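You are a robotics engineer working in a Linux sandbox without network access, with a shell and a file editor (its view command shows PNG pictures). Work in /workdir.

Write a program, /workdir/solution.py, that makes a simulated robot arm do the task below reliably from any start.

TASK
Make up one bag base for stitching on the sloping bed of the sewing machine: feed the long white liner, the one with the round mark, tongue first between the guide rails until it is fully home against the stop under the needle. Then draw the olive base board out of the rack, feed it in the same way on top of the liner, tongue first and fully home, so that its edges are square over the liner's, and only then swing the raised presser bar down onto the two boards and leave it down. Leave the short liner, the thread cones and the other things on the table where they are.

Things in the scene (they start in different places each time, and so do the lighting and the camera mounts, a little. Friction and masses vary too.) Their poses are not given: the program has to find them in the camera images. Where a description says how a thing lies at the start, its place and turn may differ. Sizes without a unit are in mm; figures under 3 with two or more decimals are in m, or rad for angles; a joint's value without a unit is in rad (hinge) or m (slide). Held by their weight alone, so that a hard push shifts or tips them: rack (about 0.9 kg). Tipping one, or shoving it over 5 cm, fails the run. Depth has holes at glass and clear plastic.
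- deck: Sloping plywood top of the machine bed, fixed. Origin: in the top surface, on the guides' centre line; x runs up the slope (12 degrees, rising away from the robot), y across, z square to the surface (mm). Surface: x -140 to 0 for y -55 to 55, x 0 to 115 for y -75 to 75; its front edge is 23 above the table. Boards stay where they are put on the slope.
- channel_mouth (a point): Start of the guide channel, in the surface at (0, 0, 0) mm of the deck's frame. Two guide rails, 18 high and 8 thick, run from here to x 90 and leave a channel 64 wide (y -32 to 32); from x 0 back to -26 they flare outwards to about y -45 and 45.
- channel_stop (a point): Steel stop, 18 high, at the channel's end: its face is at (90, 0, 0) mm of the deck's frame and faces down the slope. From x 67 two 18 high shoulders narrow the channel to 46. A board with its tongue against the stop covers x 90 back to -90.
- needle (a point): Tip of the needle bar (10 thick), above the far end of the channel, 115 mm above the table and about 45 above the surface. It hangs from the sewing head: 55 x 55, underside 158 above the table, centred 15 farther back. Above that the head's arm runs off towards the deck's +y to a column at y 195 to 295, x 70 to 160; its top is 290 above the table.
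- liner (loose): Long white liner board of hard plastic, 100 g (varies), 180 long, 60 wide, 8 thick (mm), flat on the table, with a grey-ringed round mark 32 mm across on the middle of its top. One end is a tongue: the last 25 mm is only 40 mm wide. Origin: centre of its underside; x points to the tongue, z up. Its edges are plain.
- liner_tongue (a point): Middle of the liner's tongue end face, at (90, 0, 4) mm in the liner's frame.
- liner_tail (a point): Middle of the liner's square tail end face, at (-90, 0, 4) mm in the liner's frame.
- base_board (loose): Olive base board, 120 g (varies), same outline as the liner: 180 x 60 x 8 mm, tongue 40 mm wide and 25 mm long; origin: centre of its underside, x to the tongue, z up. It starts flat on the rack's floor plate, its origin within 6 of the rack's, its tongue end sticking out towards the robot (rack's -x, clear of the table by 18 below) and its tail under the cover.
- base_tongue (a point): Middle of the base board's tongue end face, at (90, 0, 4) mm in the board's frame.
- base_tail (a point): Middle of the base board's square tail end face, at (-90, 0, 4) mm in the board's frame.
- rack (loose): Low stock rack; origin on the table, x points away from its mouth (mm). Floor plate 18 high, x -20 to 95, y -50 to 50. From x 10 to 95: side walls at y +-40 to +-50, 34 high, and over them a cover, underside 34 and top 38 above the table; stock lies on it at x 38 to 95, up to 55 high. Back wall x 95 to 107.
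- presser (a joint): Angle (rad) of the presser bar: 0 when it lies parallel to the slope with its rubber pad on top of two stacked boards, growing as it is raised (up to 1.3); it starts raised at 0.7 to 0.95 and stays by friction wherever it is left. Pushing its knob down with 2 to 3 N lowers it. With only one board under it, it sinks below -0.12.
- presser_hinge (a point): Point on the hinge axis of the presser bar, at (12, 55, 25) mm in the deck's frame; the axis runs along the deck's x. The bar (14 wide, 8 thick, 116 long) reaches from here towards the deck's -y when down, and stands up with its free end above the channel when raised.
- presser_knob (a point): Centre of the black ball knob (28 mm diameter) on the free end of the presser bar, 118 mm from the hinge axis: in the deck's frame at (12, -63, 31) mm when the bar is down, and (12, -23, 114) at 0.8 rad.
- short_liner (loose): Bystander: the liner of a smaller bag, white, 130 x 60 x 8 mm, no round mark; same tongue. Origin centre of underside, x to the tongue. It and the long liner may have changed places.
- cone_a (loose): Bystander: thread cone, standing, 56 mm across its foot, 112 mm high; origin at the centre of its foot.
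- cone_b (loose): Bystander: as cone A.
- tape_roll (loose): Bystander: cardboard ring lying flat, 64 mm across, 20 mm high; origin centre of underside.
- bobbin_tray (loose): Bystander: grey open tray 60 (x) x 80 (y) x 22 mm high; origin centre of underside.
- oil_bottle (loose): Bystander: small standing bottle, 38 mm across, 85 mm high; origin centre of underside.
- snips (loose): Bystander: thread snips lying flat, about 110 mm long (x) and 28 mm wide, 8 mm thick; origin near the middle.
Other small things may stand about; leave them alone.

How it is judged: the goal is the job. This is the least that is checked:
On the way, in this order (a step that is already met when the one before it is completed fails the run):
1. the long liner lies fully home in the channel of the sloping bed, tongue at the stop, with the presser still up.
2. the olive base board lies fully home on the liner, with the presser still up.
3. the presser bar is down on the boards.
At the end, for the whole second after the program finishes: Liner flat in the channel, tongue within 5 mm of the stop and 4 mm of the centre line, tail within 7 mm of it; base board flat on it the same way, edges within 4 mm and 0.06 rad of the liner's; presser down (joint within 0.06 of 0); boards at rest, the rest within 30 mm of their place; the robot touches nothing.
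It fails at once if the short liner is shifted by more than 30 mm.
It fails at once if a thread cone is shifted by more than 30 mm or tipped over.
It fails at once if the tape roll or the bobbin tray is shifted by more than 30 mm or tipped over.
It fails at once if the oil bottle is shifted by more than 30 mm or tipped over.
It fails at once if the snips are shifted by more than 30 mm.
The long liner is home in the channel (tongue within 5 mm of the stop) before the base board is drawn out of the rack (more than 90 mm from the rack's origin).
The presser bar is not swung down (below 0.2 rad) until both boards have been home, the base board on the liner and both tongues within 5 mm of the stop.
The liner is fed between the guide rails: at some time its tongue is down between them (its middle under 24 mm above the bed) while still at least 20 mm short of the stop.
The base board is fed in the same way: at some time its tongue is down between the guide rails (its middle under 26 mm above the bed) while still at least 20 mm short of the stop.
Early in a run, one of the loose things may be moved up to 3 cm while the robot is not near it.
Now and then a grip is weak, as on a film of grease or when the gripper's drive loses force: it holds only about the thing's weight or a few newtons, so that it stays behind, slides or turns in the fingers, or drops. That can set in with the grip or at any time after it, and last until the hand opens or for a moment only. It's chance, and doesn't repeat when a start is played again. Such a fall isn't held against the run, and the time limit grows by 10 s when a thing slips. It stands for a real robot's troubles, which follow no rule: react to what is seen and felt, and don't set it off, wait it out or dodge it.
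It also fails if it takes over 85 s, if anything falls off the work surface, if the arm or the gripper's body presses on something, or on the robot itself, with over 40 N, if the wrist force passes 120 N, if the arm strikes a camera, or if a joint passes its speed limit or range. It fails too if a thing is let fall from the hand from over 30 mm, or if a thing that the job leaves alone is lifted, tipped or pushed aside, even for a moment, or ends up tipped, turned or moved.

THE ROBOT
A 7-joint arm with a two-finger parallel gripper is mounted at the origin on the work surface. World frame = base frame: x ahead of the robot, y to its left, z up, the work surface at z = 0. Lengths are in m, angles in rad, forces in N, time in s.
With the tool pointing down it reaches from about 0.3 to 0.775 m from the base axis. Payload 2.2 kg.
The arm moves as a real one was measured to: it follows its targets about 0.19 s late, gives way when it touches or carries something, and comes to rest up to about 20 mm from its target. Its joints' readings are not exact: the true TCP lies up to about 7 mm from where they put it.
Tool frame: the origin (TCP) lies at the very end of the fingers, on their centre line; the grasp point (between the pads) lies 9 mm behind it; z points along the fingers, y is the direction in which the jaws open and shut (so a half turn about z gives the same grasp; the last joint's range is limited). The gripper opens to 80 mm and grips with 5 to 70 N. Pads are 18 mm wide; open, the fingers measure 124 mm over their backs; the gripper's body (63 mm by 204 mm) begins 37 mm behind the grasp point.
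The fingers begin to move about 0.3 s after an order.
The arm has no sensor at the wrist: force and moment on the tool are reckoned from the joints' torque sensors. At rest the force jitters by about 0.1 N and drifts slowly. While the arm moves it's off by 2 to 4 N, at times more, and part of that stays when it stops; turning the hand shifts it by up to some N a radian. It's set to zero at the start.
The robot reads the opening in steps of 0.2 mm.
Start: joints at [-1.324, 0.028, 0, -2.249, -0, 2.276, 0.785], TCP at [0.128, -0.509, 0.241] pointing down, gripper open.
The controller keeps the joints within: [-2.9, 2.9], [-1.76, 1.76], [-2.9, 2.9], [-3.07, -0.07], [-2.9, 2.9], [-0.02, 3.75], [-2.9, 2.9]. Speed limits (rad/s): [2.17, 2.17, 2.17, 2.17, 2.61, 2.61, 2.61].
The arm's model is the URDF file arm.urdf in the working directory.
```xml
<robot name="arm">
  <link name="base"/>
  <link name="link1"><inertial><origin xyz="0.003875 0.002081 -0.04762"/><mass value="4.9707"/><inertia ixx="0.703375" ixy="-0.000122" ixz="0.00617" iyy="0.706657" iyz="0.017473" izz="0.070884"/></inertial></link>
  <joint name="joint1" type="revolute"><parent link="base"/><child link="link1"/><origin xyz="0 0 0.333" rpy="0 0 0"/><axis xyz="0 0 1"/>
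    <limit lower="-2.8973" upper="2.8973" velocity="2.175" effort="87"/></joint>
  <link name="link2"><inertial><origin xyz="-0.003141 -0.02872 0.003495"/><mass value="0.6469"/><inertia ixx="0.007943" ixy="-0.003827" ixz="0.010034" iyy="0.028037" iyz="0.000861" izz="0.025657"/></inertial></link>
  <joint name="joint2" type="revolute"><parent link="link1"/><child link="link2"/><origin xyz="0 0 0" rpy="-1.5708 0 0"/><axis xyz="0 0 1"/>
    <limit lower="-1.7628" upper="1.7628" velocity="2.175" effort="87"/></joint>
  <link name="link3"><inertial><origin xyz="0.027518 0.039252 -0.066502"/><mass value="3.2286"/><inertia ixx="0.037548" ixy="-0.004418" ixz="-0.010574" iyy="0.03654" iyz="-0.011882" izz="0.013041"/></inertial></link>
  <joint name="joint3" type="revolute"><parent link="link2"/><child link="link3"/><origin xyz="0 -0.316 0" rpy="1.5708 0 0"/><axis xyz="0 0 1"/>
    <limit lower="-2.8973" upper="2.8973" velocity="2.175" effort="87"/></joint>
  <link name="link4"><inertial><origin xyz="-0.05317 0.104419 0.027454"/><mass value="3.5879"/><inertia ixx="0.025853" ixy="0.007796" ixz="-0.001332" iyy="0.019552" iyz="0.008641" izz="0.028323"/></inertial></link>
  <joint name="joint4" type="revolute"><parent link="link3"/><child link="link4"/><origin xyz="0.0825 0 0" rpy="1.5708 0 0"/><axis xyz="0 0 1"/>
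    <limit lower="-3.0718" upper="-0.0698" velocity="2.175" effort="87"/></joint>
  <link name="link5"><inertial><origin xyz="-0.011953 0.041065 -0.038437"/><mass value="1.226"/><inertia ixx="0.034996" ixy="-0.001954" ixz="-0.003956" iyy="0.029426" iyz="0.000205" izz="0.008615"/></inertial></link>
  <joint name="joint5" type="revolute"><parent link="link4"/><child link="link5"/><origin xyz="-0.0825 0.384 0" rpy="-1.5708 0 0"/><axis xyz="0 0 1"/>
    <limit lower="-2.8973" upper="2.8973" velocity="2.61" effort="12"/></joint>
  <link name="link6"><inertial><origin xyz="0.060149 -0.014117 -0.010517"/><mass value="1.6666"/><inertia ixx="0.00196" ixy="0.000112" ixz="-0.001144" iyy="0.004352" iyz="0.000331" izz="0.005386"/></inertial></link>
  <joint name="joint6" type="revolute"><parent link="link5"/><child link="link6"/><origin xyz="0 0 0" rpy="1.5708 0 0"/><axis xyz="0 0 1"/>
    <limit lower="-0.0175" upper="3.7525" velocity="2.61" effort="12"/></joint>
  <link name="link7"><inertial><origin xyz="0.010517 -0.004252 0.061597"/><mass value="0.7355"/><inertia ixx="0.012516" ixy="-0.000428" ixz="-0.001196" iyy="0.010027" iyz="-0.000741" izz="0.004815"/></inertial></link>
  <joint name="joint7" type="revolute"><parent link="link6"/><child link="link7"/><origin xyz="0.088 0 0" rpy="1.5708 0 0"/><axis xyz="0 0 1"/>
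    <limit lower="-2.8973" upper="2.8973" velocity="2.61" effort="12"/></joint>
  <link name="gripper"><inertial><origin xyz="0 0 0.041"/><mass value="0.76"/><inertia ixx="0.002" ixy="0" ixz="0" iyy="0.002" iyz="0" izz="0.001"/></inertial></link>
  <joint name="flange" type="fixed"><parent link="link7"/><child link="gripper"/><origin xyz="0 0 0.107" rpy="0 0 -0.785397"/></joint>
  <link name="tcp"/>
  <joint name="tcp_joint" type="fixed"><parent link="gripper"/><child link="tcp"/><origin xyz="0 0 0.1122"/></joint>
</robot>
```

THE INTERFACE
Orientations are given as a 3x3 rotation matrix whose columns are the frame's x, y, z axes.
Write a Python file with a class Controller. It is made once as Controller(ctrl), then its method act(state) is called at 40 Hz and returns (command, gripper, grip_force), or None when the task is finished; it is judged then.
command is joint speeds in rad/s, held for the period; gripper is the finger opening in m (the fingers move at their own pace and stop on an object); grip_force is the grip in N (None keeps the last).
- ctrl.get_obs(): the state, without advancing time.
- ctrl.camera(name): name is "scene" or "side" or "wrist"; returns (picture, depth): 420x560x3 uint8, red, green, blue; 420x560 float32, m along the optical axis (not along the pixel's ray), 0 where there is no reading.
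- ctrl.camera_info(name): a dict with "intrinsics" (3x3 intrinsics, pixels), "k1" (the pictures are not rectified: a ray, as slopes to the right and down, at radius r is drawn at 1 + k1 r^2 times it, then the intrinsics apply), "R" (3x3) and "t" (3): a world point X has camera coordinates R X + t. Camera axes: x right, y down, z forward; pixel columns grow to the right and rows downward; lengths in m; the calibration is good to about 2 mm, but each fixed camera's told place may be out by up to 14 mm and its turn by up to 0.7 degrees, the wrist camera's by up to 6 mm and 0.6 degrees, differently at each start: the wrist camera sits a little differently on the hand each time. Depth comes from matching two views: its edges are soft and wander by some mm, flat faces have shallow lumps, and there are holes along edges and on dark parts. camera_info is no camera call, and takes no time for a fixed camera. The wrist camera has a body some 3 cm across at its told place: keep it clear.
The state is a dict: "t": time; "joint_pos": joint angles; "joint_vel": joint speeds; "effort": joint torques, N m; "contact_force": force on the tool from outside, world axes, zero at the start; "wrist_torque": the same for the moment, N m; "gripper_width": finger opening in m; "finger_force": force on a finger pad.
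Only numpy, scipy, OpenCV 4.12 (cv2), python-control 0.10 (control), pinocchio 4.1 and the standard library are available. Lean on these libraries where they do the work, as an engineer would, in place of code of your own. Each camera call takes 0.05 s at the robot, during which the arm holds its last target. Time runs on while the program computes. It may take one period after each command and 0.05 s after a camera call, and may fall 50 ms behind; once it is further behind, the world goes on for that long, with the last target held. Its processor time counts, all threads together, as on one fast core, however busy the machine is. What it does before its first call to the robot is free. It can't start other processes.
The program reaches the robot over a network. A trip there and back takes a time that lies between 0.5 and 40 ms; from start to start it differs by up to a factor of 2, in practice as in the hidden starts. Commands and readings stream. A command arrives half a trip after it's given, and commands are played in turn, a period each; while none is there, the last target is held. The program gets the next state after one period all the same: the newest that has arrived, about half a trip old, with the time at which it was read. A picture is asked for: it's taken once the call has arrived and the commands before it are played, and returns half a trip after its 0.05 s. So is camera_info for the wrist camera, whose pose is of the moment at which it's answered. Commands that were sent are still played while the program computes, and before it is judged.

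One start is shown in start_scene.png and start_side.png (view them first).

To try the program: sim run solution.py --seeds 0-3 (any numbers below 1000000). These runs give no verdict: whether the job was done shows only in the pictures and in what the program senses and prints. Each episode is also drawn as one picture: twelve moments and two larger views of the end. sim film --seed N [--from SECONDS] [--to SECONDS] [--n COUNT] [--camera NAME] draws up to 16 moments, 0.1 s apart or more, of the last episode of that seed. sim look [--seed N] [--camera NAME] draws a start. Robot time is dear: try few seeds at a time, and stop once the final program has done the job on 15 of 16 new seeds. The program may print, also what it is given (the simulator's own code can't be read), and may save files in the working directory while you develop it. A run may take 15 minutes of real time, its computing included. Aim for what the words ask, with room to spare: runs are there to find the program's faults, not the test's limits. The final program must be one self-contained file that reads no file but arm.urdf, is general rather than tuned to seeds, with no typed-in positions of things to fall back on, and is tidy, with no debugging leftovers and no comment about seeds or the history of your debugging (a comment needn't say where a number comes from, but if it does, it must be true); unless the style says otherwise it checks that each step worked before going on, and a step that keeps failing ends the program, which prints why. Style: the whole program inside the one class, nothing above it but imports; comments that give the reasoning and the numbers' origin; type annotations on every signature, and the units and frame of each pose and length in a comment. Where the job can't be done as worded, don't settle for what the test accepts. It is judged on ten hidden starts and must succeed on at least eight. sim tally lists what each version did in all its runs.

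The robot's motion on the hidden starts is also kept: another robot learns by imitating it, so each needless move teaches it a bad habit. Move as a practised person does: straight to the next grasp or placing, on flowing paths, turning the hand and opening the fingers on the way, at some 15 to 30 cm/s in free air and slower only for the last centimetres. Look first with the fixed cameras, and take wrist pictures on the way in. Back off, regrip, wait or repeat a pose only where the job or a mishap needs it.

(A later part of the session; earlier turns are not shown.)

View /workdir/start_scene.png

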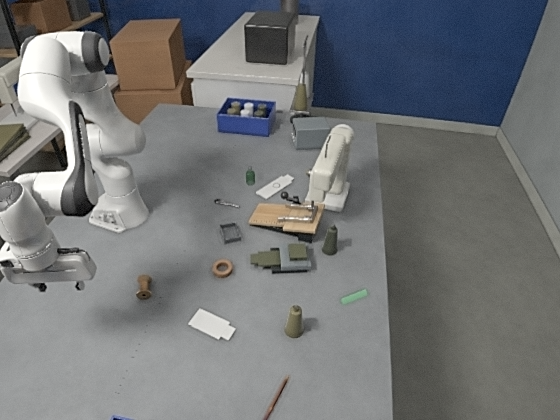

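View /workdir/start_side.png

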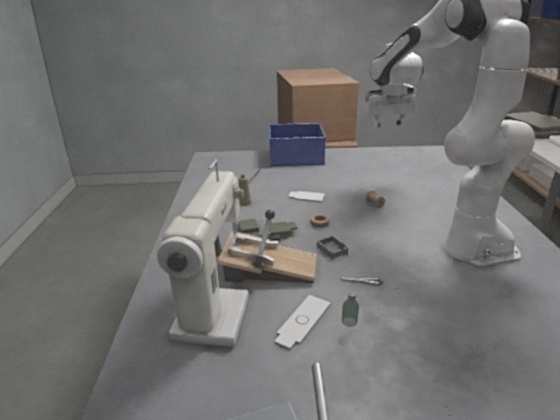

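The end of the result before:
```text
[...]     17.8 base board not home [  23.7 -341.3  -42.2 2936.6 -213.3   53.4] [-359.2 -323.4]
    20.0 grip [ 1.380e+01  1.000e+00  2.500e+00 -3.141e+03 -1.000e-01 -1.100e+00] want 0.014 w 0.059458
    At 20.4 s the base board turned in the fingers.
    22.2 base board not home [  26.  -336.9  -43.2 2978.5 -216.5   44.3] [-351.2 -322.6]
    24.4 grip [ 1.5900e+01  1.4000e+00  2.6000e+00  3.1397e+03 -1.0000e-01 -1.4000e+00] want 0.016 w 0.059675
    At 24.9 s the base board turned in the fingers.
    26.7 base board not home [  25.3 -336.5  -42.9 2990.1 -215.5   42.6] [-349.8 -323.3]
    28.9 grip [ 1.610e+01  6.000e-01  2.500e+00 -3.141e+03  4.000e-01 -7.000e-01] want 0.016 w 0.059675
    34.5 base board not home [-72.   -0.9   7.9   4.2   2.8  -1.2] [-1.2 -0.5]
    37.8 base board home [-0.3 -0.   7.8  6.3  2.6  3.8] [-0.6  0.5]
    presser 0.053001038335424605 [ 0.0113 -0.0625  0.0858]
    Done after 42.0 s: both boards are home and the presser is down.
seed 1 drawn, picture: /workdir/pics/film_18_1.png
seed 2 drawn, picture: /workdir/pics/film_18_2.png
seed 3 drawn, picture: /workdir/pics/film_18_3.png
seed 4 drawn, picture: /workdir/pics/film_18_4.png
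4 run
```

```bash
cd /workdir/dev; ls -la ../data/run*; python3 show.py 4
```

View /workdir/m1.png

```bash
cd /workdir; sim film --seed 4 --from 15.2 --to 16.7 --n 8 --camera wrist
```

```text
-rw-r--r-- 1 agent agent 53658489 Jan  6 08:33 ../data/run0_4790.pkl
-rw-r--r-- 1 agent agent 66920921 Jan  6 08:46 ../data/run1_6835.pkl
-rw-r--r-- 1 agent agent 67108864 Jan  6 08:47 ../data/run2_6834.pkl
-rw-r--r-- 1 agent agent 67108864 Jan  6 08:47 ../data/run3_6836.pkl
-rw-r--r-- 1 agent agent 65299680 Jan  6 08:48 ../data/run4_6838.pkl
3.7    board (array([  4.4,   1.2,   1.1,  12.4, -15.1,   7.1]), 'hand in board', array([-84.3, -26.4,  94.5,  12.8,  16. ,  -8.4]))
4.3    board (array([-1.7, -0. , -0.2,  1. ,  0.9,  1. ]), 'hand in board', array([-76.6,  -1.3,  28.4,   0.1,   0.5,  -2.2]))
5.7    board (array([-0.5,  0.1, -2.2, -2.8,  9.7, -2.9]), 'hand in board', array([-77.5,  -0.4,   2.9,   2.8,  -9.7,   2.9]))
6.1    board (array([ 0.1, -0.6,  0.4, -9.7, -4.9, -2.2]), 'hand in board', array([-77.6,  -0.2,   2.9,   9.7,  -4.8,   2.2]))
6.6    board (array([-0.1,  0. , -0. , -3.4,  1.1, -1.2]), 'hand in board', array([-77.5,  -0.3,   2.9,   3.4,  -5.8,   1.2]))
7.0    board (array([ 0.1, -0.2, -0.2, -5.3,  2.6, -4.1]), 'hand in board', array([-77.7,  -0.2,   2.9,   5.3,  -8.5,   4.1]))
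7.5    board (array([-0.1,  0.2,  0.1,  4.3, -0.9, -0.5]), 'hand in board', array([-77.6,   0.1,   2.8,  -4.3,  -7.6,   0.5]))
7.9    board (array([-0.1, -0.2, -0. , -8.8,  0.6, -0.7]), 'hand in board', array([-77.5,  -0.5,   2.8,   8.8,  -8.2,   0.7]))
9.3 deck  [ 0.2 -0.4  0.3  1.9  1.  -9.2] hand [-131.   -6.   33.]
9.8 deck  [ 0.6  0.2  0.4  0.8 -5.9 -5.5] hand [-101.   -3.   13.]
10.6 deck  [-0.1  0.3 -0.2  0.2  0.8 -2.8] hand [-73.   0.   5.]
10.6    board (array([-0.5, -1.1, -0.4,  4.3,  1.2,  1. ]), 'hand in board', array([-72.6,   1.2,   5.2,  -6.3, -18.2,  -3. ]))
14.0    board (array([ -1.1,   3.1,   0.2, -42.3,   7.6,  12.5]), 'hand in board', array([ 14.1,  -2.6,  93.6,  64. ,  -9.1, -14.4]))
14.5    board (array([ 0.5, -0.9, -0.2, -3.1, -2.7, -1. ]), 'hand in board', array([13. ,  0.2, 28.4, 13.9,  1.9, -1.1]))
15.9    board (array([-0.1, -0.4, -1.4, 22.7,  4.9, -1.3]), 'hand in board', array([ 14.1,   0.1,   3. , -22.7,  -4.9,   1.4]))
16.4    board (array([-0. , -0. ,  0. , 10.4,  0.5, -2.5]), 'hand in board', array([ 14.1,  -0.1,   2.9, -10.5,  -5.4,   2.5]))
16.8    board (array([ 0. , -0. , -0.1,  8.1, -6.4, -0.9]), 'hand in board', array([14.1, -0.1,  2.9, -8.1,  1. ,  0.8]))
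17.3    board (array([-0. , -0.1,  0. ,  7.4,  0.1, -1.8]), 'hand in board', array([14.1,  0. ,  2.9, -7.4,  0.9,  1.8]))
17.7    board (array([-0. , -0.1,  0. ,  8.6, -0.1, -1.5]), 'hand in board', array([14.1, -0. ,  2.9, -8.6,  1. ,  1.5]))
18.2    board (array([-0. , -0.2,  0. ,  7.5,  0.1, -2.8]), 'hand in board', array([14.1,  0.1,  2.9, -7.5,  0.9,  2.8]))
18.6 deck  [  0.5  -1.2  -1.3   0.1   5.3 -16. ] hand [-159.  -94.   63.]
18.6    board (array([-0. , -0. , -0. , 10.1,  1. ,  0.5]), 'hand in board', array([ 14.1,  -0.1,   2.9, -10.1,  -0.1,  -0.5]))
19.1 deck  [ 0.3 -2.4  0.3 -3.2 -1.3 -7.8] hand [-139.  -32.   61.]
19.1    board (array([-0. , -0.1,  0. ,  7.9, -0.8,  0.7]), 'hand in board', array([14.1,  0. ,  2.9, -7.9,  0.7, -0.7]))
20.0 deck  [ 0.7 -0.3  0.3  8.1 -5.3 -5. ] hand [-83.  -1.  28.]
21.1 deck  [ 0.3  0.2 -0.   1.3 -2.4 -4.9] hand [-56.  -0.  11.]
21.1    board (array([-0. , -0.8, -0.4, 13.4,  4.1,  4.9]), 'hand in board', array([14.3,  0. ,  4. , -6.5, -5.3, -4.8]))
21.7    board (array([ 0.6,  0.3,  0.3,  3.1,  1.5, -0.2]), 'hand in board', array([-34. ,   0. ,   8. ,  -4.7,  -3.6,  -0.3]))
22.7 deck  [-0.5  0.7 -0.4  2.5  7.1 -0.9] hand [-127.   -1.   10.]
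23.2 deck  [ 0.7  0.8  0.5  3.5 -1.8 -1.3] hand [-115.   -1.    9.]
24.3 deck  [ 0.3 -0.1  0.3 -0.3 -5.7 -2.1] hand [-54.   1.  11.]
24.3    board (array([-0.1,  1.5, -1. , 13.3,  6.8, -1.5]), 'hand in board', array([-54.5,   0.1,   3.7,  -9.9,  -4.6,   2.8]))
24.7    board (array([ 0. ,  0. ,  0.1, -0.6, -0.3,  0.8]), 'hand in board', array([-58.1,   0.1,   4.4,  -7.1,  -0.7,   1.1]))
25.7 deck  [ 0.1  0.5 -0.1  2.6  0.  -2.1] hand [-76.   0.   9.]
26.5 deck  [-0.  0.  0.  0. -0. -0.] hand [-73.   0.  11.]
26.5    board (array([-0. ,  1.5, -0.6,  6.6,  2.1, -2. ]), 'hand in board', array([-73.4,  -0.6,   3.1,  -6.1,  -5. ,   0.8]))
```

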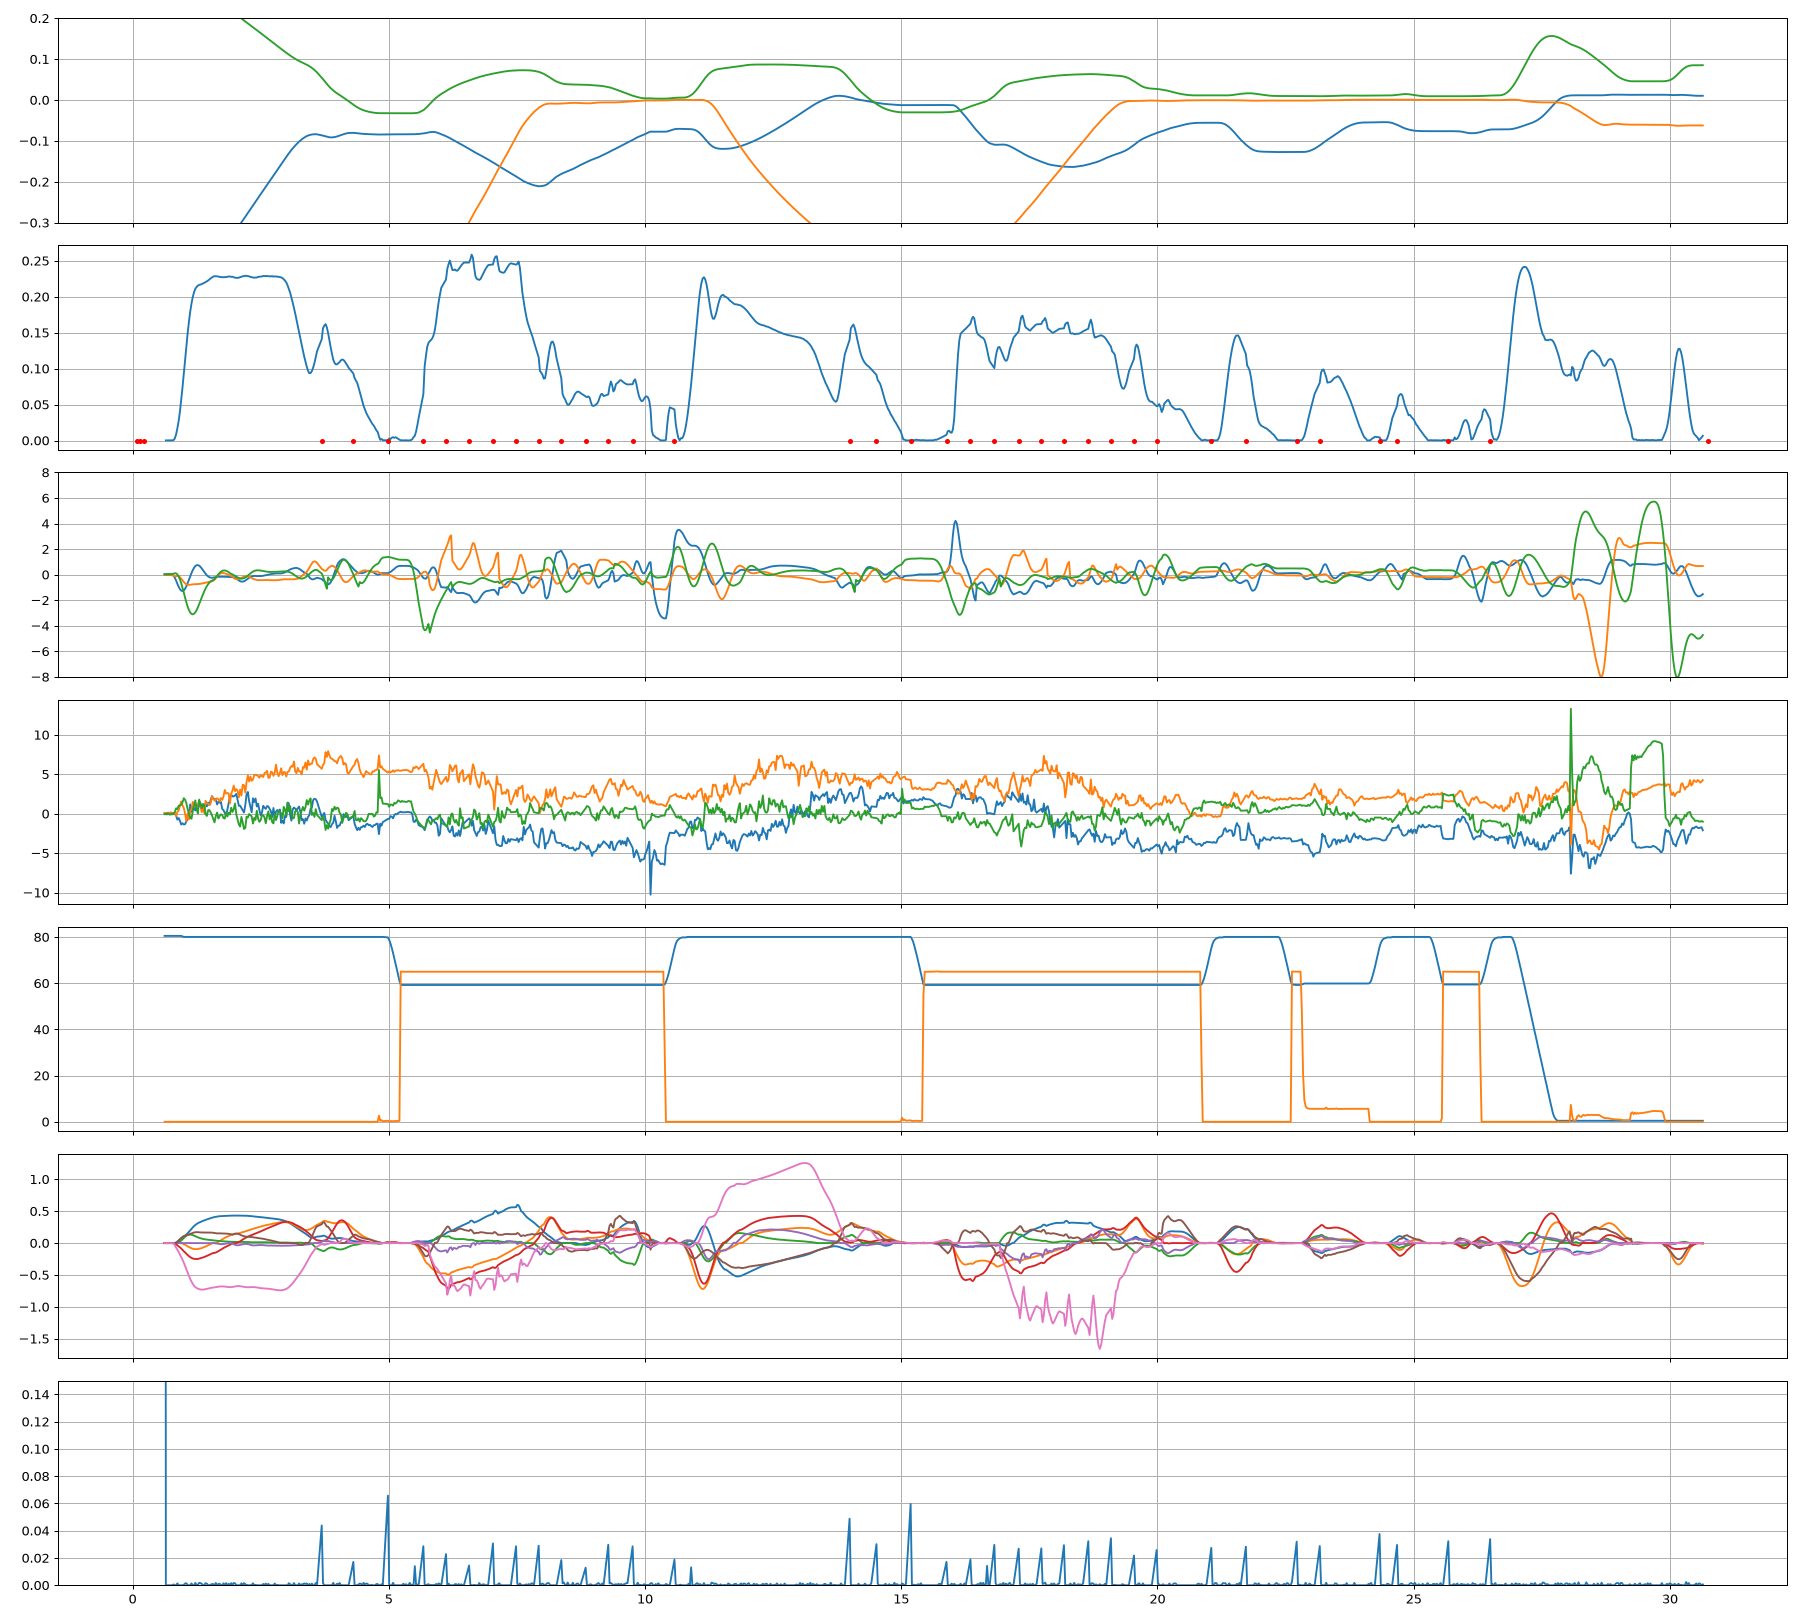

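```text
picture: /workdir/pics/part_0_4.png
```

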